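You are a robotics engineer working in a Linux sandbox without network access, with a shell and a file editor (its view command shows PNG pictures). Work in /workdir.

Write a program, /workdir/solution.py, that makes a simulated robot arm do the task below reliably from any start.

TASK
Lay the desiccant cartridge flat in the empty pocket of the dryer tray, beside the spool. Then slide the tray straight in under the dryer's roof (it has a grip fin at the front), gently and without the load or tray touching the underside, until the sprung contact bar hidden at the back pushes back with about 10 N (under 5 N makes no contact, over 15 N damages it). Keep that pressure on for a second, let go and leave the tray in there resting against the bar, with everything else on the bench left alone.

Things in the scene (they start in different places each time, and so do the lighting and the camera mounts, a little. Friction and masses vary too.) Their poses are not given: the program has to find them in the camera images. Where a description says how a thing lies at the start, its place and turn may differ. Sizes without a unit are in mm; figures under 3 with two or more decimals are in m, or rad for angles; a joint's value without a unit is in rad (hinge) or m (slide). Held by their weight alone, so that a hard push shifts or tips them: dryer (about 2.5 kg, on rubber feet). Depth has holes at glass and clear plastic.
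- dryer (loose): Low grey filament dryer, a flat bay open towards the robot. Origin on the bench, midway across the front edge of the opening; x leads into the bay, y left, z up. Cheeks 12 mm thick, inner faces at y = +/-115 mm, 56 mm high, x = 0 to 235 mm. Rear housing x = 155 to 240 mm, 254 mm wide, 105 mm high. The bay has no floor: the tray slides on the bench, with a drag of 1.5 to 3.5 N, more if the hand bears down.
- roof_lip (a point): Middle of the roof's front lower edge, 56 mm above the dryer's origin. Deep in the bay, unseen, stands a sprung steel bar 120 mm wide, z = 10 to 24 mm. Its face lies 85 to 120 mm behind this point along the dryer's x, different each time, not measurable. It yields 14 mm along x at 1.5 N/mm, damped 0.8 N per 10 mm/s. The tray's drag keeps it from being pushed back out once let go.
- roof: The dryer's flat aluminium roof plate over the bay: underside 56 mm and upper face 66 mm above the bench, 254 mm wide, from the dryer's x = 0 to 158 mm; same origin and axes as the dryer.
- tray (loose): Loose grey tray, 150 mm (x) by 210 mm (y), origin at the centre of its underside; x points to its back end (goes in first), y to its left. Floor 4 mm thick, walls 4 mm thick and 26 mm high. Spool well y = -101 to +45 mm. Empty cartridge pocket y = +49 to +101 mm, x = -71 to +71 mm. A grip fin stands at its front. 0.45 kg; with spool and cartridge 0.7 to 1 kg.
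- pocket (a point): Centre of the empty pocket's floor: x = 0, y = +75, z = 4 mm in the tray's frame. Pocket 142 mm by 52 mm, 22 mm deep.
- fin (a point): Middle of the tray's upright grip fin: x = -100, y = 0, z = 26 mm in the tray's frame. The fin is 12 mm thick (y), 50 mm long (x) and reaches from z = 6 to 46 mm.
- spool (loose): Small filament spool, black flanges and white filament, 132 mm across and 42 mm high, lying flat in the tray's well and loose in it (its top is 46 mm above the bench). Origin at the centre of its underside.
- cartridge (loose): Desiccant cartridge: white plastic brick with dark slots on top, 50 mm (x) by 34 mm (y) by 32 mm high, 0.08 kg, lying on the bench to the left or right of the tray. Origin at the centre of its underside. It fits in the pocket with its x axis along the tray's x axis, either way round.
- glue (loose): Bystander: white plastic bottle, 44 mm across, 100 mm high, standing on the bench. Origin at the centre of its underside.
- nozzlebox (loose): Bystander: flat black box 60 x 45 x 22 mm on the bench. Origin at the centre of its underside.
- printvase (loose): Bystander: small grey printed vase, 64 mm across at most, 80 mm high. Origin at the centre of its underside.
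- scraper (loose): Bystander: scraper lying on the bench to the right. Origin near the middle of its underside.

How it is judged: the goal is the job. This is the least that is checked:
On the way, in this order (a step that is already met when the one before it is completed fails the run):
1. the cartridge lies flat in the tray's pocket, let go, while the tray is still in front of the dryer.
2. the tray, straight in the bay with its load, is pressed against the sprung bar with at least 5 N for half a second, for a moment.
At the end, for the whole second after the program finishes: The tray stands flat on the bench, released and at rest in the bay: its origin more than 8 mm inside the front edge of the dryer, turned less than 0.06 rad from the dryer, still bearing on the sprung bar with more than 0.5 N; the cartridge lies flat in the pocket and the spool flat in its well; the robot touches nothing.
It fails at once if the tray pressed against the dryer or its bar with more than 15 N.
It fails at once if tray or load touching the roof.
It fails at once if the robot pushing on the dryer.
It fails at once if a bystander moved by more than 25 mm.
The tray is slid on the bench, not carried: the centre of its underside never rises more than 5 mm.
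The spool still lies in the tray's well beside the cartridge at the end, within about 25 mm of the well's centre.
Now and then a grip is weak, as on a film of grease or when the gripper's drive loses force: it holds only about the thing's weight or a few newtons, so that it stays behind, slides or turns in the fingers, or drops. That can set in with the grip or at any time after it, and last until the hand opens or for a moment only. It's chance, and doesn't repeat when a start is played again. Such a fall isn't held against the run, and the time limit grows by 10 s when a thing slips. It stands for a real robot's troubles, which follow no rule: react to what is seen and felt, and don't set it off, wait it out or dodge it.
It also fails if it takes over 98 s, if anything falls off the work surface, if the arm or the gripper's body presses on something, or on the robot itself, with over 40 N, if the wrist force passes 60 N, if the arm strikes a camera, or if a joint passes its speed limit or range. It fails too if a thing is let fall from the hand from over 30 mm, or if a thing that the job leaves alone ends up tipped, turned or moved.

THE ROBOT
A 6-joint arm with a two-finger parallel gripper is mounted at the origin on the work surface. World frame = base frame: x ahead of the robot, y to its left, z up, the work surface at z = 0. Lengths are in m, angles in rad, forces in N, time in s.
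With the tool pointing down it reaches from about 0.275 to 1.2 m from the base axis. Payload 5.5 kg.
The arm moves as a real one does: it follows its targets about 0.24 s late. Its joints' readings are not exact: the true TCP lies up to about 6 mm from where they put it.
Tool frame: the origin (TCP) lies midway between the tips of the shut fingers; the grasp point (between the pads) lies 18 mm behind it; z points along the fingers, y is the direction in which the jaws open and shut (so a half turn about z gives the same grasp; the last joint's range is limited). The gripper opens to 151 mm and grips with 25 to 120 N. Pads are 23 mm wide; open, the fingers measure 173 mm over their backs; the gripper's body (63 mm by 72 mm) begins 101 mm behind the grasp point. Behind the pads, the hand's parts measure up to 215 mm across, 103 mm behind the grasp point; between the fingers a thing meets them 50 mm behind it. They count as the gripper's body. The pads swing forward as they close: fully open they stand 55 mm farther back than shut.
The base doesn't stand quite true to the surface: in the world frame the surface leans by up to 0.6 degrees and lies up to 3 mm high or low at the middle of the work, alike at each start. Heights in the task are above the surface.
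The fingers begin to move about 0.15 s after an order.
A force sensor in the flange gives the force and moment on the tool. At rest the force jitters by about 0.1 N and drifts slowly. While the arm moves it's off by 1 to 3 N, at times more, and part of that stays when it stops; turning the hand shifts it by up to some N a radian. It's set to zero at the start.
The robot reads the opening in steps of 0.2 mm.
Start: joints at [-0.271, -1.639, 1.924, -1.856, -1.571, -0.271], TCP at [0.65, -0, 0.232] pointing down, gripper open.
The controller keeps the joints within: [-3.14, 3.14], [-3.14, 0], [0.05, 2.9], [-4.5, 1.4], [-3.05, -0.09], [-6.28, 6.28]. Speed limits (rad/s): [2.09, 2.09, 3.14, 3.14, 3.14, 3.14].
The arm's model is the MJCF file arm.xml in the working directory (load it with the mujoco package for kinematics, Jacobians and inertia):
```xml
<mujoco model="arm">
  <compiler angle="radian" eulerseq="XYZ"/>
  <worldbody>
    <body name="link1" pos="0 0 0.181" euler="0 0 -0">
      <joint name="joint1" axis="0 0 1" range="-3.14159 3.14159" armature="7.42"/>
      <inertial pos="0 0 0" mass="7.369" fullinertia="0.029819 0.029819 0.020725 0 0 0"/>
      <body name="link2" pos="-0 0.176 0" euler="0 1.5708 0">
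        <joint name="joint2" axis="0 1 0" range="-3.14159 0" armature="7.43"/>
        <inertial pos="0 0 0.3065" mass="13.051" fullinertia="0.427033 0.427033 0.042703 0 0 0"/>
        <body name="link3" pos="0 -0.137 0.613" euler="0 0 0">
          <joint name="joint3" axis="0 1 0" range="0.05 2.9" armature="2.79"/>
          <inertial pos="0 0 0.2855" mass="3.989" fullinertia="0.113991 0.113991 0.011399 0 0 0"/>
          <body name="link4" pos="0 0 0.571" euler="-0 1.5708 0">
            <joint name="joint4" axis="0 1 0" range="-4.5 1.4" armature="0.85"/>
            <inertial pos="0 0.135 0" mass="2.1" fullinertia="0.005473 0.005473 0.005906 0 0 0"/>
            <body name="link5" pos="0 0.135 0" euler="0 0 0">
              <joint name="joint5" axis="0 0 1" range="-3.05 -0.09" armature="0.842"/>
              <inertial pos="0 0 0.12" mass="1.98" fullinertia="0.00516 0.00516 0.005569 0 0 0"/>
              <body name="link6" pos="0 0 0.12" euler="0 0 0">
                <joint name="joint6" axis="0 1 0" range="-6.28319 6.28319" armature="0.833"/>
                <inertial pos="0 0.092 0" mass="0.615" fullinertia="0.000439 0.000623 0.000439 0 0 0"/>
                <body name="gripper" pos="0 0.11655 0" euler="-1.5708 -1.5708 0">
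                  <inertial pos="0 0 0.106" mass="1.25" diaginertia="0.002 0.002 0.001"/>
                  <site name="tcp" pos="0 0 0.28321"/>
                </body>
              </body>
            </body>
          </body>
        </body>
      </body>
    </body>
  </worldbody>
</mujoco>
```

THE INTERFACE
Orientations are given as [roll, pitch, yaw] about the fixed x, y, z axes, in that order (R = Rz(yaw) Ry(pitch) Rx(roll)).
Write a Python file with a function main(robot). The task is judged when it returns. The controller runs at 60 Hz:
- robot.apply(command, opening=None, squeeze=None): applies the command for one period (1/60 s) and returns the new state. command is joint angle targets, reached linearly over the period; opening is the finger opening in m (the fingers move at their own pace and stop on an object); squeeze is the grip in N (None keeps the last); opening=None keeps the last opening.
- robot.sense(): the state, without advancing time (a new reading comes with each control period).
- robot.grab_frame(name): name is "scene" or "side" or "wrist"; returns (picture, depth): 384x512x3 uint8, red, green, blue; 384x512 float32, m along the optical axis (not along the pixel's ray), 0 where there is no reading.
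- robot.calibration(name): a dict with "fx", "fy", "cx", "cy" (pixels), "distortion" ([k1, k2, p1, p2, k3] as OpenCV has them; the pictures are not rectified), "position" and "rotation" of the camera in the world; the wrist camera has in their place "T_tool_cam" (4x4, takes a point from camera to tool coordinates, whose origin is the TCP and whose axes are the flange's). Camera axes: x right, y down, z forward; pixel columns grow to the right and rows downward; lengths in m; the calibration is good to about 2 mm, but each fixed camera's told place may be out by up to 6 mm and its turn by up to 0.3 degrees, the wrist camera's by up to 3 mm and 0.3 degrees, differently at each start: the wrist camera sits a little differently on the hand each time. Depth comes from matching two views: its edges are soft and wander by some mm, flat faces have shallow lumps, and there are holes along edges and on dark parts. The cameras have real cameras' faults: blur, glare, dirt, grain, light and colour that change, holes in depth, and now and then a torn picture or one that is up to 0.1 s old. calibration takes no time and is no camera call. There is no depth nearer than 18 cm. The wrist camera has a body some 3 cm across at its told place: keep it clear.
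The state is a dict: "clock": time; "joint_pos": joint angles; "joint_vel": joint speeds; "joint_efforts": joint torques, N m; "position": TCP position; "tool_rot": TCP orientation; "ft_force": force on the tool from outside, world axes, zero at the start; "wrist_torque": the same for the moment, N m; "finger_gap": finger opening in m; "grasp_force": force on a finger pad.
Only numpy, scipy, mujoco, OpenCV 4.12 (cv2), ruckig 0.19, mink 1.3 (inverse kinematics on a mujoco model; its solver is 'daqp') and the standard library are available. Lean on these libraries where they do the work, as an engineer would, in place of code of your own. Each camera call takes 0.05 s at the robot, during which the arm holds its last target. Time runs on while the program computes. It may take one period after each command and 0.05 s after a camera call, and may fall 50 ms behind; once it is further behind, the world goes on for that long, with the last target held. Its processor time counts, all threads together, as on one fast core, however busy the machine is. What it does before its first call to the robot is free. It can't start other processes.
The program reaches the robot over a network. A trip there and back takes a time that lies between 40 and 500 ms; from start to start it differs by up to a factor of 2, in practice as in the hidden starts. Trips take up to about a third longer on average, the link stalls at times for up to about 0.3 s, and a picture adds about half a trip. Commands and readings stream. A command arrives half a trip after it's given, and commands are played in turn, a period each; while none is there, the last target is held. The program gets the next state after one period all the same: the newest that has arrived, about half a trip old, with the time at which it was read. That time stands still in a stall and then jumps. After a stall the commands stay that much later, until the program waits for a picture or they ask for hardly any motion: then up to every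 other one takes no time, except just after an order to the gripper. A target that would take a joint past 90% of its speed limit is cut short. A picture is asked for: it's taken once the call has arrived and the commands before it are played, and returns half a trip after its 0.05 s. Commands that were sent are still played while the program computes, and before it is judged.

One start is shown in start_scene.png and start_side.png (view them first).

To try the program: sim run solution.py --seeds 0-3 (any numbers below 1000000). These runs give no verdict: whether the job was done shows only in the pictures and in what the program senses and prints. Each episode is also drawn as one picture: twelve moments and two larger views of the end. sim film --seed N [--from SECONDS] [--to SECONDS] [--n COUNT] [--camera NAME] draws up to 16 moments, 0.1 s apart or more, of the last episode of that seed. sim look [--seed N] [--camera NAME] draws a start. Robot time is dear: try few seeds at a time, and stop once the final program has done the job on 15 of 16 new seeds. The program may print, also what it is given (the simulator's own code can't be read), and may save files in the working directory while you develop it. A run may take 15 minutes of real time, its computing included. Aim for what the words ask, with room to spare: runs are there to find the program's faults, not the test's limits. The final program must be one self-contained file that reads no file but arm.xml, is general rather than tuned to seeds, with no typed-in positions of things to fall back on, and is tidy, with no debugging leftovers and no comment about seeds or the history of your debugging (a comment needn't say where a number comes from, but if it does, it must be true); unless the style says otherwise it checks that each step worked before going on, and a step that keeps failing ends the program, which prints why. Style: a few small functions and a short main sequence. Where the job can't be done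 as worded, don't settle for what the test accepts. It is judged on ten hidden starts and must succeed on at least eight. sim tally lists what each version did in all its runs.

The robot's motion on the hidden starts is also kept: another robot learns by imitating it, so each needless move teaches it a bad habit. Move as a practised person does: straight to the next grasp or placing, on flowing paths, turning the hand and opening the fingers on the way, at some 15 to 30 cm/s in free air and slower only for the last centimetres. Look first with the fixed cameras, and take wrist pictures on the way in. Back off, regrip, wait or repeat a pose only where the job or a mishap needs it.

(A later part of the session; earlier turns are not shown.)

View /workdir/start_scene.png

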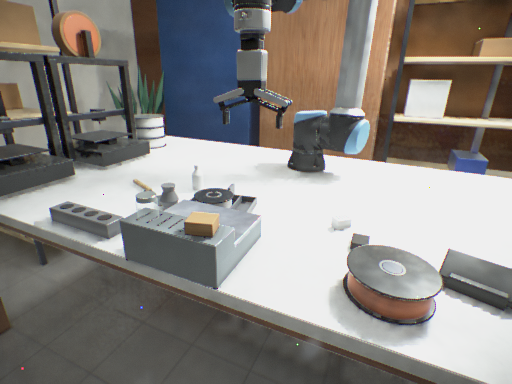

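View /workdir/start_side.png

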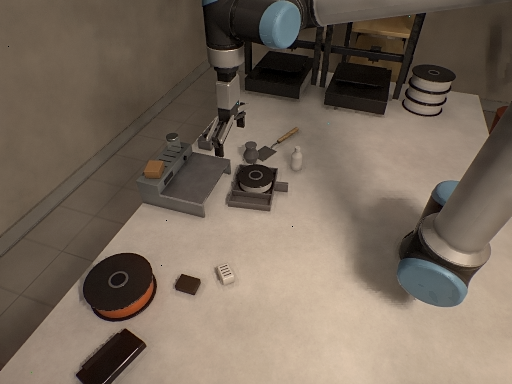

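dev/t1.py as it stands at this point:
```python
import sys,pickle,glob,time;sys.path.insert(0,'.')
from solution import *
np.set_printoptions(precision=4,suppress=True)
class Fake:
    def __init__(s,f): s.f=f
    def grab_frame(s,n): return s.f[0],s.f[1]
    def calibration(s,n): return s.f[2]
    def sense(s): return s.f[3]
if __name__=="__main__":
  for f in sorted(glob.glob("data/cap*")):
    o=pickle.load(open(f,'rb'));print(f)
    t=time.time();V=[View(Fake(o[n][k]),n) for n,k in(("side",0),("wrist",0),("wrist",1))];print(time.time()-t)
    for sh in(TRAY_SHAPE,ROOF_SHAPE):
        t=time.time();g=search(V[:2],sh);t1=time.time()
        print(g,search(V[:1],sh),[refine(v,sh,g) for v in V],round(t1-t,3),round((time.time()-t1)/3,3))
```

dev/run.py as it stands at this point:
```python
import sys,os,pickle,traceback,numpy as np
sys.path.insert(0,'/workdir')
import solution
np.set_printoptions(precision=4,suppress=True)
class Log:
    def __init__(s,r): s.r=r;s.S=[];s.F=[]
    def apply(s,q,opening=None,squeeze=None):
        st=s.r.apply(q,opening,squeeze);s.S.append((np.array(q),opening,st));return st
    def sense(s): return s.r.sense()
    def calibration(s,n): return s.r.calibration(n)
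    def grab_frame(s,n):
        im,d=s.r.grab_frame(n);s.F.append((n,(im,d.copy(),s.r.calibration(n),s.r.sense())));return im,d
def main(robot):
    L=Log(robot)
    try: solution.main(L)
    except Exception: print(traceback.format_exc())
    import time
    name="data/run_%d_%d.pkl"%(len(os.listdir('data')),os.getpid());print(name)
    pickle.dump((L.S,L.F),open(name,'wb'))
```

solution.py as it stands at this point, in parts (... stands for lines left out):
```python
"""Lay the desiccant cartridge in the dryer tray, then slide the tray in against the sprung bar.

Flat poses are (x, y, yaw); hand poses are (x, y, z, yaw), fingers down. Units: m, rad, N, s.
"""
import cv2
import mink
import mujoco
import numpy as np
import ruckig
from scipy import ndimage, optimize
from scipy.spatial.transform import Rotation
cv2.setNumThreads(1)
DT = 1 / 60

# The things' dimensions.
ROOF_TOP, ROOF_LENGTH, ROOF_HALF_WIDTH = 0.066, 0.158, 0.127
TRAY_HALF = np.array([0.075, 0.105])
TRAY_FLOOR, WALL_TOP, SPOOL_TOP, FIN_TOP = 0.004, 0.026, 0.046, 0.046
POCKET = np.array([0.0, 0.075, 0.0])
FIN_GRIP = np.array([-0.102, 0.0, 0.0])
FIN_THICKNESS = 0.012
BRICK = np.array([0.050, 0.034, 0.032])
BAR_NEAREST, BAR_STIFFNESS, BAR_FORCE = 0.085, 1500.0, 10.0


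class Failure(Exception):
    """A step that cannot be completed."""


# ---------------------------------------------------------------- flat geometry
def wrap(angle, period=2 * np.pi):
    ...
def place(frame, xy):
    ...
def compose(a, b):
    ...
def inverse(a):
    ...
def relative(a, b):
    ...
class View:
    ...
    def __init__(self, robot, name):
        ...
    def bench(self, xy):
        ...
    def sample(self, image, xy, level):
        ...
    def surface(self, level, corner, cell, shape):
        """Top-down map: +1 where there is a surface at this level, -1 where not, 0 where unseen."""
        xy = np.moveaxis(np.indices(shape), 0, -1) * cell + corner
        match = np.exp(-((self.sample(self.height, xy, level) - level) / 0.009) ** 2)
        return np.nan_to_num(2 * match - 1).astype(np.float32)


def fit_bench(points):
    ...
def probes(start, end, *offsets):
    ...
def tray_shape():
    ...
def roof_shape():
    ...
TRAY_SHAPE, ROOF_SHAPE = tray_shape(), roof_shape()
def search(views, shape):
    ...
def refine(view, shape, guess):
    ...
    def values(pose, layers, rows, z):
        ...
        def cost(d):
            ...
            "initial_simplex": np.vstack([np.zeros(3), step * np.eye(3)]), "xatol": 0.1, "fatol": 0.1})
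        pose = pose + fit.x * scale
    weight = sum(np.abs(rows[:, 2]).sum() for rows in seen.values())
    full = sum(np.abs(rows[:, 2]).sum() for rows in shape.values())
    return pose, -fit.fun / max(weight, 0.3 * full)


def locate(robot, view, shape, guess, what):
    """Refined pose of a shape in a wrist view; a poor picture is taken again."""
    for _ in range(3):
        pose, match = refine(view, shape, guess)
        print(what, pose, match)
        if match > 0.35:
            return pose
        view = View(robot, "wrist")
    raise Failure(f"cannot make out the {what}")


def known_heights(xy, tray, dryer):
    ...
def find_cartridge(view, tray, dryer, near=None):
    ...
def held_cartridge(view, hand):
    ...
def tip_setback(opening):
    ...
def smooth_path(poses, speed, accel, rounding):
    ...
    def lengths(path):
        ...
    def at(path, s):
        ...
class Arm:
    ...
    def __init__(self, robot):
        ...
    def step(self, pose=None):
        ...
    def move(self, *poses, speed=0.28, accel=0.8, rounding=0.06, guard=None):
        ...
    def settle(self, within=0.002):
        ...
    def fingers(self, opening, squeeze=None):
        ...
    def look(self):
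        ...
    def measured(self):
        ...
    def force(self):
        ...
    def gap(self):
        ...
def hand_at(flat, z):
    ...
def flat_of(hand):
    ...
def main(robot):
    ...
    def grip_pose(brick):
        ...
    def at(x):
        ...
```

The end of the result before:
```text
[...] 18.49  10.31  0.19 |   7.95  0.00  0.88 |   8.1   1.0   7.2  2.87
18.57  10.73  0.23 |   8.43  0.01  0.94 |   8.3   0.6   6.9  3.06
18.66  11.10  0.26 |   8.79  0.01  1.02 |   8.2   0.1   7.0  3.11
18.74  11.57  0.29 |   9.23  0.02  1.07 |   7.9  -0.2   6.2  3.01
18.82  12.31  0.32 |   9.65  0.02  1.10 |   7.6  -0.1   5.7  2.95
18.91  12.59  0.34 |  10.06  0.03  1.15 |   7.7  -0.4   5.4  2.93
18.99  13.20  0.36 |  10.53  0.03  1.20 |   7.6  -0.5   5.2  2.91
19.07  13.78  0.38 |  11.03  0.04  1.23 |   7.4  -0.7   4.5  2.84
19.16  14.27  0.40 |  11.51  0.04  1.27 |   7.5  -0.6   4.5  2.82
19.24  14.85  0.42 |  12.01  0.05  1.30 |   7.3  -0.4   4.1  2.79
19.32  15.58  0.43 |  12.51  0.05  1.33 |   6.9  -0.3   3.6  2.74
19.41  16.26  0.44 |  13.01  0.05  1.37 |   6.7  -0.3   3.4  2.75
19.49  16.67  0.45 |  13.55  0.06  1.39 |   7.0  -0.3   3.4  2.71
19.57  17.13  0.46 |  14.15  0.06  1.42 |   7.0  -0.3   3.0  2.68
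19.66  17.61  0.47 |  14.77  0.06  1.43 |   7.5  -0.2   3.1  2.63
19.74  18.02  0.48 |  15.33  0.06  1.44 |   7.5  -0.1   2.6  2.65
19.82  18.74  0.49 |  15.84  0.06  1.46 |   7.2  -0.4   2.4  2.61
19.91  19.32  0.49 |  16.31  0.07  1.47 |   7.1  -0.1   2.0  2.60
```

```bash
cd /workdir; python - <<'E'
s=open('solution.py').read()
head=s[:s.index('def locate(')]
head=head.replace('''        match = np.exp(-((self.sample(self.height, xy, level) - level) / 0.009) ** 2)
        return np.nan_to_num(2 * match - 1).astype(np.float32)''','''        above = self.sample(self.height, xy, level) - level
        return np.where(above < 0.016, 2 * np.exp(-(above / 0.009) ** 2) - 1, 0).astype(np.float32)''')
head=head.replace('hand poses are (x, y, z, yaw), fingers down. Units: m, rad, N, s.','hand poses are (x, y, z, yaw, pitch), with the fingers straight down\nat pitch 0. Units: m, rad, N, s.')
head=head.replace('''POCKET = np''','''POCKET = np''')
head=head.replace('''BAR_NEAREST, BAR_STIFFNESS, BAR_FORCE = 0.085, 1500.0, 10.0
''','''BAR_DEPTHS, BAR_STIFFNESS = (0.085, 0.120), 1500.0

PRESS_FORCE = 10.0
TRAY_FRICTION = 0.28                     # extra drag per newton that the hand bears down
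ARM_STIFFNESS = 7000.0                   # of the hand's position along the push
HOVER = 0.085                            # TCP height for close wrist pictures
BRICK_OPENING, FIN_OPENING = 0.078, 0.040
STAGING = np.array([-0.090, 0.0, 0.0])   # the tray's pose just outside the bay, in the dryer's frame
POSE_METRIC = np.array([1, 1, 1, 0.16, 0.3])  # metres of path per unit of each pose coordinate
ATTEMPTS = 5
''')
tail='''def locate(arm, view, shape, guess, what):
    """Pose of a shape in a wrist view; a picture that matches poorly is taken again."""
    for _ in range(3):
        pose, match = refine(view, shape, guess)
        print(what, pose, round(match, 2))
        if match > 0.45:
            return pose
        view = arm.look()
        guess = search([view], shape)
    raise Failure(f"cannot make out the {what}")


def known_heights(xy, tray, dryer):
    """Height of the tray, its spool or the dryer over points xy, each with a small margin."""
    x, y = place(inverse(tray), xy).T
    height = np.where((np.abs(x) < 0.085) & (np.abs(y) < 0.115), WALL_TOP - 0.008, 0.0)
    height[np.hypot(x, y + 0.028) < 0.080] = SPOOL_TOP
    height[(np.abs(x + 0.1) < 0.035) & (np.abs(y) < 0.016)] = FIN_TOP
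    x, y = place(inverse(dryer), xy).T
    height[(x > -0.012) & (np.abs(y) < ROOF_HALF_WIDTH + 0.015)] = ROOF_TOP
    height[x > ROOF_LENGTH - 0.02] = np.inf
    return height


class Brick:
    """The cartridge, as a box fitted to points on its surface."""

    def __init__(self, points, yaws):
        points = points[::max(1, len(points) // 300)]
        top = np.percentile(points[:, 2], 90)
        start = [*points[points[:, 2] > top - 0.005, :2].mean(axis=0), top - BRICK[2] / 2]

        def distances(p):
            local = (points - p[:3]) @ Rotation.from_euler("xyz", p[3:]).as_matrix()
            beyond = np.abs(local) - BRICK / 2
            return np.linalg.norm(np.maximum(beyond, 0), axis=1) + np.minimum(beyond.max(axis=1), 0)

        fits = [optimize.least_squares(distances, [*start, 0, 0, yaw], loss="soft_l1", f_scale=0.001,
                                       x_scale=[1, 1, 1, 40, 40, 40], max_nfev=15) for yaw in yaws]
        best = min(fits, key=lambda fit: fit.cost).x
        self.centre, self.axes = best[:3], Rotation.from_euler("xyz", best[3:]).as_matrix()
        self.flat = np.array([*best[:2], best[5]])
        self.half_height = np.abs(self.axes[2]) @ BRICK / 2
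        self.tilt = np.arccos(np.abs(self.axes[2, 1:]).max())

    def slots_up(self, view):
        """Whether the upper face shows the dark slots."""
        grid = np.mgrid[-0.018:0.018:0.001, -0.007:0.007:0.002].transpose(1, 2, 0)
        level = self.centre[2] + self.half_height - view.bench(self.flat[:2])
        stripes = view.sample(view.grey, place(self.flat, grid), level).mean(axis=1)
        print("slots", np.percentile(stripes, 10) / np.percentile(stripes, 80))
        return np.percentile(stripes, 10) < 0.8 * np.percentile(stripes, 80)


def find_cartridge(view, tray, dryer):
    """The white thing of the cartridge's size that stands out of the known scene, or None."""
    xy = view.points[..., :2]
    raised = (view.height > 0.013) & (view.height < 0.16) & (np.linalg.norm(xy - tray[:2], axis=2) < 0.65)
    raised[raised] = view.height[raised] > known_heights(xy[raised], tray, dryer) + 0.013
    labels, _ = ndimage.label(ndimage.binary_opening(raised, np.ones((2, 2))))
    bench_grey = np.median(view.grey[np.abs(view.height) < 0.004])
    candidates = []
    for index, box in enumerate(ndimage.find_objects(labels), 1):
        blob = labels[box] == index
        if blob.sum() < 25 or np.percentile(view.grey[box][blob], 70) < 0.55 * bench_grey:
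            continue
        points, heights = view.points[box][blob], view.height[box][blob]
        top = np.percentile(heights, 90)
        rise = top - np.median(known_heights(points[:, :2], tray, dryer))
        _, size, angle = cv2.minAreaRect(points[heights > top - 0.012, :2].astype(np.float32))
        misfit = np.abs(np.sort(size)[::-1] - BRICK[:2]).max()
        if top > 0.026 and rise < 0.058 and misfit < 0.022:
            candidates.append((misfit, np.radians(angle), points))
    if not candidates:
        return None
    _, yaw, points = min(candidates, key=lambda candidate: candidate[0])
    return Brick(points, (yaw, yaw + np.pi / 2))


def held_cartridge(view, hand):
    """The cartridge between the fingers, or None."""
    points = view.points.reshape(-1, 3)
    points = points[np.abs(points[:, 2] - hand[2] - 0.008) < 0.028]
    x, y = place(inverse(flat_of(hand)), points[:, :2]).T
    points = points[(np.abs(x) < 0.035) & (np.abs(y) < 0.022)]
    return Brick(points, (hand[3] + np.pi / 2,)) if len(points) > 300 else None


def tallest_between(view, a, b):
    """Height of the tallest thing on the bench along the way from a to b."""
    standing = ndimage.binary_opening((view.height > 0.02) & (view.height < 0.14), np.ones((3, 3)))
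    xy, way = view.points[standing, :2] - a[:2], b[:2] - a[:2]
    along = np.clip(xy @ way / max(way @ way, 1e-9), 0, 1)
    heights = view.height[standing][np.linalg.norm(xy - np.outer(along, way), axis=1) < 0.07]
    return np.sort(heights)[-5] if len(heights) > 5 else 0.0


# ---------------------------------------------------------------- moving

def hand_at(flat, z, pitch=0.0):
    return np.array([flat[0], flat[1], z, flat[2], pitch])


def flat_of(hand):
    return hand[[0, 1, 3]]


def smooth_path(poses, speed, accel, rounding):
    """One pose per period along a polyline with rounded corners, from rest to rest."""
    def lengths(path):
        return np.r_[0, np.cumsum(np.linalg.norm(np.diff(path, axis=0) * POSE_METRIC, axis=1))]

    def at(path, s):
        return np.array([np.interp(s, lengths(path), column) for column in path.T]).T

    path = np.array(poses, float)
    if lengths(path)[-1] < 1e-5:
        return path[-1:]
    window = int(rounding / 0.001) | 1
    path = at(path, np.arange(-window, lengths(path)[-1] / 0.001 + window + 1) * 0.001)
    path = ndimage.uniform_filter1d(path, window, axis=0, mode="nearest")
    limits, timing = ruckig.InputParameter(1), ruckig.Trajectory(1)
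    limits.target_position = [lengths(path)[-1]]
    limits.max_velocity, limits.max_acceleration, limits.max_jerk = [speed], [accel], [8 * accel]
    ruckig.Ruckig(1).calculate(limits, timing)
    times = np.arange(1, np.ceil(timing.duration / DT) + 1) * DT
    return at(path, [timing.at_time(min(t, timing.duration))[0][0] for t in times])


class Arm:
    """Streams hand poses to the robot."""

    def __init__(self, robot):
        self.ik = mink.Configuration(mujoco.MjModel.from_xml_path("arm.xml"))
        self.task = mink.FrameTask("tcp", "site", position_cost=1.0, orientation_cost=0.5)
        self.robot, self.state = robot, robot.sense()
        self.ik.update(np.array(self.state["joint_pos"]))
        self.pose = np.array([*self.state["position"], self.state["tool_rot"][2], 0.0])
        self.opening = self.squeeze = None
        self.rest_force = None  # while set, the hand yields up and down to keep this vertical force
        self.lift = 0.0         # how far it has yielded

    @property
    def measured(self):
        _, pitch, yaw = self.state["tool_rot"]
        position = np.array(self.state["position"]) - [0, 0, self.lift]
        return np.array([*position, self.pose[3] + wrap(yaw - self.pose[3]), pitch])

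    @property
    def force(self):
        return np.array(self.state["ft_force"])

    @property
    def gap(self):
        return self.state["finger_gap"]

    @property
    def clock(self):
        return self.state["clock"]

    def step(self, pose=None):
        """Command a pose (the last one by default) for one period."""
        if pose is not None:
            self.pose = np.array(pose, float)
        if self.rest_force is not None:
            self.lift = np.clip(self.lift + 1e-4 * (self.force[2] - self.rest_force) * DT, -0.004, 0.003)
        turn = mink.SO3.from_rpy_radians(np.pi, self.pose[4], self.pose[3])
        self.task.set_target(mink.SE3.from_rotation_and_translation(turn, self.pose[:3] + [0, 0, self.lift]))
        for _ in range(2):
            self.ik.integrate_inplace(mink.solve_ik(self.ik, [self.task], DT, "daqp", 1e-8), DT)
        self.state = self.robot.apply(self.ik.q.copy(), self.opening, self.squeeze)

    def move(self, *poses, speed=0.28, accel=0.8, rounding=0.06, abort=lambda: False):
        """Pass through poses without stopping; False if abort() cut the move short."""
        for pose in smooth_path([self.pose, *poses], speed, accel, rounding):
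            self.step(pose)
            if abort():
                return False
        return True

    def descend(self, pose, speed=0.16):
        """Line up over a pose and come down on it; False if something was in the way."""
        free = self.force[2]
        over = pose + [0, 0, max(0.0, 0.55 * (self.pose[2] - pose[2])), 0, 0]
        if not self.move(over, pose, speed=speed, accel=0.5, rounding=0.03, abort=lambda: self.force[2] > free + 10):
            self.step(self.measured)
            return False
        self.settle()
        return True

    def wait(self, until, timeout):
        for _ in range(int(timeout / DT)):
            if until():
                return True
            self.step()
        return False

    def settle(self):
        """Let the arm catch up with its target."""
        self.wait(lambda: np.linalg.norm((self.measured - self.pose) * POSE_METRIC) < 0.0025, 1.0)

    def grip(self, width, squeeze):
        """Close the fingers; True if they stop on something of about this width."""
        self.opening, self.squeeze = 0.0, squeeze
        self.wait(lambda: self.state["grasp_force"] > squeeze / 2 or self.gap < 0.002, 1.0)
        return abs(self.gap - width) < 0.006

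    def release(self, opening):
        self.opening, self.rest_force = opening, None
        self.pose[2], self.lift = self.pose[2] + self.lift, 0.0
        if not self.wait(lambda: self.gap > opening - 0.006, 2.0):
            raise Failure("the fingers do not open")

    def look(self, camera="wrist"):
        self.settle()
        view = View(self.robot, camera)
        self.state = self.robot.sense()
        return view


# ---------------------------------------------------------------- the job

class Scene:
    """What is known of the bench: a first overview, and the poses of the tray and the dryer."""

    def __init__(self, arm):
        self.overview, close = arm.look("side"), arm.look()
        self.slope = close.plane[:2]
        self.tray = locate(arm, close, TRAY_SHAPE, search([self.overview, close], TRAY_SHAPE), "tray")
        self.dryer = locate(arm, close, ROOF_SHAPE, search([self.overview, close], ROOF_SHAPE), "dryer")

    def see_tray(self, arm):
        """Take a wrist picture, update the tray's pose from it, and return it."""
        view = arm.look()
        self.tray = locate(arm, view, TRAY_SHAPE, self.tray, "tray")
        return view

    def cartridge_in(self, view):
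        return find_cartridge(view, self.tray, self.dryer)


def seek_cartridge(arm, scene):
    for camera in ("wrist", "side", "scene") * 2:
        brick = scene.cartridge_in(arm.look(camera))
        if brick:
            return brick
    raise Failure("cannot find the cartridge")


def pick_cartridge(arm, scene, brick):
    """Grip the cartridge by its ends, which leaves the fingers room in the pocket."""
    def across(brick, yaw):
        return np.array([*brick.flat[:2], yaw + wrap(brick.flat[2] + np.pi / 2 - yaw, np.pi)])

    arm.opening = BRICK_OPENING
    grip = across(brick, scene.tray[2] / 2 - np.pi / 4)
    z = max(HOVER, brick.centre[2] + 0.065, tallest_between(scene.overview, grip, grip) + 0.02)
    arm.move(hand_at(grip, z))
    view = arm.look()
    brick = scene.cartridge_in(view)
    if not brick:
        return False
    print("brick", grip, brick.flat, brick.centre[2] - view.bench(brick.flat[:2]), brick.tilt, brick.slots_up(view))
    grip = across(brick, grip[2])
    if arm.descend(hand_at(grip, brick.centre[2] - 0.008)) and arm.grip(BRICK[0], 30):
        return True
    arm.release(BRICK_OPENING)
    arm.move(hand_at(grip, z))
    return False


def lay_cartridge(arm, scene):
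    """Carry the cartridge over the pocket, see how it sits in the fingers, and set it down."""
    def dropped():
        return arm.gap < BRICK[0] - 0.008

    start, pocket = flat_of(arm.pose), compose(scene.tray, POCKET - [0, 0, np.pi / 2])
    z = max(HOVER, arm.pose[2] + 0.035, tallest_between(scene.overview, start, pocket) + 0.035)
    print("carry at", z)
    brick = None
    if arm.move(hand_at(start, z), hand_at(pocket, z), abort=dropped):
        view = scene.see_tray(arm)
        brick = held_cartridge(view, arm.measured)
    if not brick or dropped():
        arm.move(hand_at(flat_of(arm.pose), z))
        arm.release(BRICK_OPENING)
        return False
    pocket = compose(scene.tray, POCKET - [0, 0, np.pi / 2])
    offset = relative(flat_of(arm.measured), brick.flat)[0]
    hang = arm.measured[2] - (brick.centre[2] - brick.half_height)
    print("held", offset, hang, brick.tilt)
    pocket = compose(pocket, np.array([-offset, 0, 0]))
    arm.descend(hand_at(pocket, view.bench(pocket[:2]) + TRAY_FLOOR + hang + 0.001), speed=0.12)
    arm.release(0.064)
    return True


def lies_in_pocket(brick, view, tray):
    x, y, yaw = relative(compose(tray, POCKET), brick.flat)
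    rise = brick.centre[2] - view.bench(brick.flat[:2]) - TRAY_FLOOR - BRICK[2] / 2
    print("in pocket", x, y, wrap(yaw, np.pi), rise, brick.tilt)
    return (abs(x) < 0.05 and abs(y) < 0.012 and abs(wrap(yaw, np.pi)) < 0.45
            and abs(rise) < 0.004 and brick.tilt < 0.12 and brick.slots_up(view))


def load_tray(arm, scene):
    """Put the cartridge in the pocket. Ends over the fin, and returns the picture taken there."""
    brick = scene.cartridge_in(scene.overview)
    for _ in range(ATTEMPTS):
        if not (pick_cartridge(arm, scene, brick or seek_cartridge(arm, scene)) and lay_cartridge(arm, scene)):
            print("The cartridge is not in the hand; looking for it.")
            brick = None
            continue
        arm.move(hand_at(flat_of(arm.pose), HOVER), hand_at(compose(scene.tray, FIN_GRIP), HOVER))
        view = scene.see_tray(arm)
        brick = scene.cartridge_in(view)
        if brick and lies_in_pocket(brick, view, scene.tray):
            return view
        print("The cartridge does not lie flat in the pocket.")
    raise Failure("the cartridge would not go into the pocket")


class TrayGrip:
    """The hand's hold on the fin. Tray poses here are in the dryer's frame."""

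    def __init__(self, arm, scene, view):
        self.arm, self.scene = arm, scene
        self.take(view)

    def take(self, view):
        arm, fin = self.arm, compose(self.scene.tray, FIN_GRIP)
        self.held, self.anchor = FIN_GRIP, hand_at(fin, view.bench(fin[:2]) + 0.015)
        if not arm.descend(self.anchor):
            raise Failure("something is in the way at the fin")
        self.rest_force = arm.force[2] + 1.0
        if not arm.grip(FIN_THICKNESS, 40):
            raise Failure("the fingers missed the fin")
        arm.rest_force = self.rest_force

    def retake(self):
        print("The fin has slipped; gripping it afresh.")
        self.arm.release(FIN_OPENING)
        self.take(self.scene.see_tray(self.arm))

    def hand_for(self, tray):
        flat = compose(compose(self.scene.dryer, np.asarray(tray, float)), self.held)
        return hand_at(flat, self.anchor[2] + (flat[:2] - self.anchor[:2]) @ self.scene.slope)

    def tray(self):
        """Where the tray is if it has not slipped."""
        return relative(self.scene.dryer, compose(flat_of(self.arm.measured), inverse(self.held)))

    def slip(self):
        """Look at the tray, and return how the hand has moved on it since the last look."""
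        self.arm.settle()
        self.scene.tray = compose(self.scene.dryer, self.tray())
        self.scene.see_tray(self.arm)
        before, self.held = self.held, relative(self.scene.tray, flat_of(self.arm.measured))
        print("slip", self.held - before)
        return self.held - before

    def push(self):
        """The wrist's force into the bay, less the drag that comes of bearing down."""
        force, yaw = self.arm.force, self.scene.dryer[2]
        return -force[:2] @ [np.cos(yaw), np.sin(yaw)] - TRAY_FRICTION * (force[2] - self.rest_force)


def line_up(grip):
    """Slide the tray square in front of the opening, keeping its corners off the dryer."""
    for _ in range(ATTEMPTS):
        way = np.linspace(grip.tray(), STAGING, 12)
        reach = np.abs(np.c_[np.cos(way[:, 2]), np.sin(way[:, 2])]) @ TRAY_HALF
        way[:, 0] = np.minimum(way[:, 0], STAGING[0] + TRAY_HALF[0] - reach)
        grip.arm.move(*map(grip.hand_for, way), speed=0.13, accel=0.4, rounding=0.02)
        along, _, turn = grip.slip()
        _, y, yaw = grip.tray()
        if abs(along) > 0.005 or abs(turn) > 0.04 or abs(grip.arm.gap - FIN_THICKNESS) > 0.005:
            grip.retake()
        elif abs(y) < 0.006 and abs(yaw) < 0.03:
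            return
    raise Failure("the tray would not line up with the bay")


def slide_in(grip):
    """Slide in until the bar is felt; returns the tray's drag as the wrist reads it."""
    arm, x = grip.arm, BAR_DEPTHS[0] - TRAY_HALF[0] - 0.007
    mouth, idle = grip.hand_for(STAGING + [0.012, 0, 0]), grip.push()
    if not arm.move(mouth, grip.hand_for([x, 0, 0]), speed=0.08, accel=0.3, rounding=0.012,
                    abort=lambda: grip.push() > idle + 10):
        arm.move(grip.hand_for(grip.tray() - [0.005, 0, 0]))
        raise Failure("the tray catches on its way in")
    pushes = [grip.push()]
    while x < BAR_DEPTHS[1] - TRAY_HALF[0] + 0.022:
        # Never more than one full press ahead of the readings, however late they come.
        x = max(x, min(x + 0.015 * DT, grip.tray()[0] + PRESS_FORCE / BAR_STIFFNESS))
        arm.step(grip.hand_for([x, 0, 0]))
        pushes.append(grip.push())
        drag = np.median(pushes[-45:])
        if len(pushes) > 12 and min(pushes[-2:]) > drag + 1.6:
            return drag
    raise Failure("the tray never met the bar")


def press(grip, drag):
    """Press on until the bar pushes back fully, or something gives way; returns the force reached."""
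    arm, forces, first_touch = grip.arm, [], np.inf
    x = relative(grip.scene.dryer, compose(flat_of(arm.pose), inverse(grip.held)))[0]
    for _ in range(int(4.0 / DT)):
        forces.append(grip.push() - drag)
        force, reached = np.mean(forces[-5:]), grip.tray()[0]
        touch = reached - force / BAR_STIFFNESS  # stays put as long as only the spring yields
        first_touch = min(first_touch, touch)
        if force > PRESS_FORCE - 0.7 or touch > first_touch + 0.0028:
            break
        x = max(x, min(x + 0.004 * DT, touch + PRESS_FORCE / BAR_STIFFNESS + (PRESS_FORCE + drag) / ARM_STIFFNESS))
        arm.step(grip.hand_for([x, 0, 0]))
    print("press", force, reached, first_touch, touch, drag, arm.clock)
    return force


def hold(grip, drag, seconds):
    """Keep still; returns the least and the last force against the bar."""
    grip.arm.rest_force, forces = None, []
    for _ in range(int(seconds / DT)):
        grip.arm.step()
        forces.append(grip.push() - drag)
    forces = ndimage.uniform_filter1d(forces, 9)
    print("hold", forces[::8])
    return forces.min(), forces[-1]


def press_and_hold(grip, drag):
    """Press the bar for a second; returns the force that was kept on it."""
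    for _ in range(ATTEMPTS):
        press(grip, drag)
        least, force = hold(grip, drag, 1.25)
        if least > PRESS_FORCE - 2:
            return force
        if grip.slip()[0] < 0.0015:
            print(f"The dryer itself slides at about {force:.1f} N; pressing no harder.")
            return force
        grip.retake()
    raise Failure("the fin keeps slipping in the fingers")


def leave_tray(arm, scene, grip):
    """Let go, rise clear and check that the tray has stayed in the bay."""
    scene.tray = compose(scene.dryer, grip.tray())
    arm.release(FIN_OPENING)
    arm.move(hand_at(flat_of(arm.pose), HOVER + 0.015))
    dryer = locate(arm, scene.see_tray(arm), ROOF_SHAPE, scene.dryer, "dryer")
    print("dryer moved", relative(scene.dryer, dryer))
    x, _, yaw = relative(dryer, scene.tray)
    print("final", relative(dryer, scene.tray))
    if x < 0.006 or abs(yaw) > 0.06:
        raise Failure("the tray does not stand straight and deep in the bay")


def main(robot):
    arm = Arm(robot)
    try:
        scene = Scene(arm)
        grip = TrayGrip(arm, scene, load_tray(arm, scene))
        line_up(grip)
        force = press_and_hold(grip, slide_in(grip))
        leave_tray(arm, scene, grip)
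        print(f"The tray is in; the bar was held at about {force:.1f} N.")
    except Failure as failure:
        print(f"Stopped: {failure}.")
'''
open('solution.py','w').write(head+tail)
E
cat > dev/t5.py <<'E'
from t1 import *
for fn in sorted(glob.glob('data/run_*')):
    S,F=pickle.load(open(fn,'rb'));print(fn)
    V=[View(Fake(f),n) for n,f in F[:7]]
    T,Dr=[refine(V[1],sh,search(V[:2],sh))[0] for sh in(TRAY_SHAPE,ROOF_SHAPE)]
    print(refine(V[1],TRAY_SHAPE,T),refine(V[1],ROOF_SHAPE,Dr))
    for k in(0,2,4):
        t=time.time();b=find_cartridge(V[k],T,Dr);print(k,b.flat[:2],round(wrap(b.flat[2],np.pi),3),round(b.centre[2]-V[k].bench(b.flat[:2]),4),round(b.tilt,3),b.slots_up(V[k]),round(time.time()-t,3))
        if k==0: print('tall',tallest_between(V[0],b.flat,compose(T,POCKET)),tallest_between(V[0],b.flat,b.flat))
    s=F[3][1][3];h=np.r_[s['position'],s['tool_rot'][2],0];b=held_cartridge(V[3],h);print('held',relative(flat_of(h),b.flat),h[2]-b.centre[2]+b.half_height,b.tilt)
    s=F[6][1][3];g=compose(np.r_[s['position'][:2],s['tool_rot'][2]],inverse(FIN_GRIP));print(refine(V[6],TRAY_SHAPE,g))
E
python dev/t5.py
```

```text
data/run_10_6631.pkl
(array([0.6181, 0.0272, 0.0916]), np.float64(0.6624910340993926)) (array([0.7205, 0.0257, 0.0163]), np.float64(0.9204832127447738))
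slots 0.38433087
0 [0.3875 0.3341] 0.211 0.0166 0.049 True 0.024
tall 0.04896601 0.03619902
slots 0.5563971
2 [0.3914 0.333 ] 0.084 0.0162 0.015 True 0.024
slots 0.51746184
4 [0.6097 0.1007] 0.01 0.0202 0.009 True 0.026
held [0.0007 0.0044 1.5603] 0.008571135837154374 0.013348954237027153
(array([0.7351, 0.0259, 0.0167]), np.float64(0.7319920912564519))
data/run_6_3091.pkl
(array([ 0.5685, -0.0589,  0.0099]), np.float64(0.6725333328259752)) (array([ 0.7439, -0.0467, -0.1786]), np.float64(0.9427552097655357))
slots 0.90320224
0 [ 0.5189 -0.3729] -1.364 0.0117 0.344 False 0.022
tall 0.051429693 0.033355583
slots 0.67836607
2 [ 0.5187 -0.3651] 0.324 0.0162 0.009 True 0.023
slots 0.70230246
4 [0.5639 0.0163] 0.025 0.0203 0.012 True 0.026
held [-0.0008  0.0031  1.5693] 0.009387414932732957 0.011395612852255672
(array([ 0.7831, -0.0525, -0.1816]), np.float64(0.7831669376563217))
data/run_7_3094.pkl
(array([ 0.6432, -0.08  , -0.2058]), np.float64(0.6228288654587395)) (array([0.7562, 0.0561, 0.048 ]), np.float64(0.9317630915631093))
slots 0.91246736
0 [ 0.4692 -0.299 ] -0.529 0.0202 0.477 False 0.021
tall 0.051837943 0.036683116
slots 0.545081
2 [ 0.4703 -0.2985] -0.359 0.0161 0.021 True 0.024
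slots 0.55023307
4 [ 0.6591 -0.0072] -0.216 0.02 0.011 True 0.023
held [-0.0008  0.0035  1.5815] 0.014442421269854216 0.010195955275402738
(array([0.8078, 0.0599, 0.0594]), np.float64(0.7525918625827347))
data/run_8_6628.pkl
(array([ 0.6432, -0.08  , -0.2058]), np.float64(0.6228288654587395)) (array([0.7562, 0.0561, 0.048 ]), np.float64(0.9317630915631093))
slots 0.91246736
0 [ 0.4692 -0.299 ] -0.529 0.0202 0.477 False 0.021
tall 0.051837943 0.036683116
slots 0.54045355
2 [ 0.4702 -0.2987] -0.368 0.016 0.016 True 0.022
slots 0.546346
4 [ 0.66   -0.0031] -0.233 0.02 0.005 True 0.023
held [-0.0009  0.0041  1.5809] 0.008495253004118086 0.003939256717823553
(array([0.7872, 0.0586, 0.0539]), np.float64(0.7433287109301057))
data/run_9_6627.pkl
(array([ 0.5854, -0.1157, -0.1122]), np.float64(0.6781615521776495)) (array([ 0.7286, -0.0424, -0.1558]), np.float64(0.9196876555561541))
slots 0.7732815
0 [ 0.4339 -0.4196] 0.585 0.0156 0.036 True 0.022
tall 0.051051866 0.034016684
slots 0.5574211
2 [ 0.4202 -0.4305] 0.386 0.0162 0.012 True 0.025
slots 0.6034628
4 [ 0.5908 -0.038 ] -0.084 0.0201 0.016 True 0.023
held [-0.002  -0.0034  1.5799] 0.008744470558612431 0.013839791309914888
(array([ 0.7601, -0.0461, -0.1572]), np.float64(0.7748766155018816))
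```

```bash
cd /workdir; cat > dev/t6.py <<'E'
from t1 import *
for fn in sorted(glob.glob('data/run_*')):
    S,F=pickle.load(open(fn,'rb'))
    V=[View(Fake(f),n) for n,f in F[:3]]
    T,Dr=[refine(V[1],sh,search(V[:2],sh))[0] for sh in(TRAY_SHAPE,ROOF_SHAPE)]
    b=find_cartridge(V[0],T,Dr);t=find_cartridge(V[2],T,Dr)
    xy=np.moveaxis(np.indices((90,90)),0,-1)*.001+b.flat[:2]-.045
    h=np.nan_to_num(V[0].sample(V[0].height,xy,.032));o=[]
    for thr in(.02,.024,.027):
        p=xy[h>thr];w,e=np.linalg.eigh(np.cov(p.T));o.append((round(wrap(np.arctan2(e[1,1],e[0,1]),np.pi),2),round(w[1]/w[0],1)))
    w=find_cartridge(V[1],T,Dr)
    print(round(wrap(t.flat[2],np.pi),2),np.array(o).ravel(),w and (round(wrap(w.flat[2],np.pi),2)))
E
python dev/t6.py
```

```text
0.08 [0.26 1.5  0.22 1.7  0.19 1.9 ] None
0.32 [1.05 1.5  0.84 2.1  0.65 2.1 ] 0.31
-0.36 [-1.22  2.   -1.14  1.9  -1.07  2.  ] 1.19
-0.37 [-1.22  2.   -1.14  1.9  -1.07  2.  ] 1.19
0.39 [0.99 1.5  0.87 1.7  0.8  2.  ] -1.2
```

```bash
cd /workdir; python - <<'E'
s=open('solution.py').read()
s=s.replace('''    def across(brick, yaw):
        return np.array([*brick.flat[:2], yaw + wrap(brick.flat[2] + np.pi / 2 - yaw, np.pi)])

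''','')
s=s.replace("grip = across(brick, scene.tray[2] / 2 - np.pi / 4)","grip = np.array([*brick.flat[:2], scene.tray[2] - np.pi / 2])")
s=s.replace("grip = across(brick, grip[2])","grip = np.array([*brick.flat[:2], grip[2] + wrap(brick.flat[2] + np.pi / 2 - grip[2], np.pi)])")
s=s.replace("< 0.8 * np.percentile(stripes, 80)","< 0.87 * np.percentile(stripes, 80)")
open('solution.py','w').write(s)
E
sim run dev/run.py --seeds 2-5
```

```text
seed 2: ran (25.28 s, 0.17 s of it while the program computed)
  peaks (forces smoothed over 0.04 s; joint_speed as a share of its limit): {'wrist_N': 21.24, 'joint_speed': 0.56}
  printed:
    tray [ 0.5855 -0.1156 -0.1129] 0.68
    dryer [ 0.7286 -0.0425 -0.1555] 0.92
    slots 0.60247374
    brick [ 0.4339 -0.4196 -1.6837] [ 0.4229 -0.4282  0.4088] 0.016120810012120814 0.01616607714137452 True
    carry at 0.08605187
    tray [ 0.5841 -0.1131 -0.1113] 0.74
    held 0.000482739163828589 0.008641633659288564 0.012149197346736636
    tray [ 0.584  -0.1175 -0.1055] 0.74
    in pocket -0.0021742169491810737 -0.00043180996445766825 -0.07365770728462451 0.00019153585372241877 0.009101238930124078
    slots 0.59208465
    tray [ 0.6397 -0.0319 -0.163 ] 0.74
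    slip [-0.0004  0.0019  0.0075]
    press 9.417161116943621 0.0361239616231086 0.028780522825221515 0.029845854211812857 3.4171843624634417 20.85
    hold [9.7925 8.7675 8.8342 9.0408 9.0182 9.1084 8.9383 9.0158 9.0272 8.9801]
    tray [ 0.761  -0.0463 -0.1539] 0.78
    dryer [ 0.7279 -0.0422 -0.1519] 0.94
    dryer moved [-0.0008  0.0002  0.0036]
    final [ 0.0334  0.0009 -0.002 ]
    The tray is in; the bar was held at about 8.9 N.
    data/run_13_9805.pkl
seed 3: ran (21.12 s, 0.17 s of it while the program computed)
  peaks (forces smoothed over 0.04 s; joint_speed as a share of its limit): {'wrist_N': 16.35, 'joint_speed': 0.56}
  printed:
    tray [0.618  0.0272 0.0919] 0.67
    dryer [0.7206 0.0258 0.0172] 0.92
    slots 0.5297633
    brick [ 0.3875  0.3341 -1.4789] [0.391  0.3329 0.0886] 0.016130259296112687 0.012990598392048868 True
    carry at 0.085
    tray [0.6156 0.0261 0.0931] 0.75
    held 0.0008215742348551061 0.008610320381532643 0.00796469856928079
    tray [0.6173 0.0268 0.0966] 0.72
    in pocket -0.0003423062588283621 -0.0012141673453314947 0.036108066642876135 8.405019985364276e-05 0.012272466692700145
    slots 0.5349923
    tray [0.6303 0.0233 0.022 ] 0.73
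    slip [-0.0003  0.0012 -0.0013]
    press 9.385024340999603 0.01859577225689657 0.0119580696365592 0.012339089362896835 2.954903773540263 16.8667
    hold [ 9.8572 10.0049  9.9192  9.9028 10.1404 10.0657 10.1605 10.0546 10.0748
     10.0429]
    tray [0.7351 0.0263 0.0205] 0.74
    dryer [0.7195 0.0255 0.0204] 0.94
    dryer moved [-0.0011 -0.0002  0.0032]
    final [0.0156 0.0004 0.0001]
    The tray is in; the bar was held at about 10.0 N.
    data/run_11_9810.pkl
seed 4: ran (24.9 s, 0.17 s of it while the program computed)
  peaks (forces smoothed over 0.04 s; joint_speed as a share of its limit): {'wrist_N': 14.85, 'joint_speed': 0.56}
  printed:
    tray [0.555  0.1016 0.158 ] 0.67
    dryer [ 0.7583 -0.0025 -0.1588] 0.94
    slots 0.4989353
    brick [ 0.522  -0.3724 -1.4128] [ 0.5153 -0.3678  0.2801] 0.016196649872195185 0.008972579352764486 True
    carry at 0.086124055
    tray [0.5527 0.1029 0.1569] 0.74
    held -0.00074489083273023 0.007963861793552227 0.008461676462537614
    tray [0.5544 0.1024 0.1612] 0.77
    in pocket -0.0006130315290451271 6.788288930865971e-05 0.010396297477816896 0.00026007220466683564 0.011803458869222058
    slots 0.5233165
    tray [ 0.669   0.0114 -0.152 ] 0.75
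    slip [-0.0003  0.0013 -0.0055]
    press 7.052665051248402 0.03739583755636233 0.029858122212303655 0.03269406085553006 2.80648570495099 20.375
    hold [6.8174 6.8003 6.8619 6.9685 7.0249 7.2009 7.256  7.3378 7.28   7.2881]
    tray [ 0.7965 -0.0083 -0.1584] 0.74
    slip [-0.0001 -0.0002 -0.0003]
    The dryer itself slides at about 7.3 N; pressing no harder.
    tray [ 0.7929 -0.0074 -0.1591] 0.77
    dryer [ 0.7604 -0.0024 -0.1567] 0.95
    dryer moved [0.0021 0.0005 0.0021]
    final [ 0.0329  0.     -0.0024]
    The tray is in; the bar was held at about 7.3 N.
    data/run_14_9809.pkl
seed 5: ran (22.85 s, 0.17 s of it while the program computed)
  peaks (forces smoothed over 0.04 s; joint_speed as a share of its limit): {'wrist_N': 14.25, 'joint_speed': 0.55}
  printed:
    tray [ 0.5876 -0.0177 -0.2106] 0.6
    dryer [ 0.7552  0.049  -0.0793] 0.92
    slots 0.5370643
    brick [ 0.4326 -0.3508 -1.7814] [ 0.4287 -0.3497  3.0613] 0.016002029549590437 0.00915884528253651 True
    carry at 0.08649327
    tray [ 0.5804 -0.0185 -0.21  ] 0.71
    held -0.0003565107918944155 0.008569428397982554 0.006752753455231696
    tray [ 0.5855 -0.0195 -0.2076] 0.73
    in pocket -0.001592792242235186 2.675212411884509e-05 0.04331694043502665 7.654461829399023e-05 0.0032663217468564313
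    slots 0.55705065
    tray [ 0.6652  0.0531 -0.0876] 0.72
    slip [-0.0003  0.0017  0.0076]
    press 5.361877998541994 0.016222815348119757 0.009784853147680038 0.012648230015758427 1.9950291896175814 18.3167
    hold [5.0039 4.5392 4.3279 4.36   4.3558 4.2546 4.3715 4.4132 4.3292 4.2568]
    tray [ 0.7728  0.0478 -0.0768] 0.71
    slip [-0.      0.0001 -0.0026]
    The dryer itself slides at about 4.3 N; pressing no harder.
    tray [ 0.7708  0.0479 -0.0779] 0.74
    dryer [ 0.7569  0.0484 -0.0752] 0.93
    dryer moved [ 0.0017 -0.0004  0.0042]
    final [ 0.014   0.0006 -0.0027]
    The tray is in; the bar was held at about 4.3 N.
    data/run_12_9806.pkl
seed 2 drawn, picture: /workdir/pics/film_15_2.png
seed 3 drawn, picture: /workdir/pics/film_15_3.png
seed 4 drawn, picture: /workdir/pics/film_15_4.png
seed 5 drawn, picture: /workdir/pics/film_15_5.png
4 run
```

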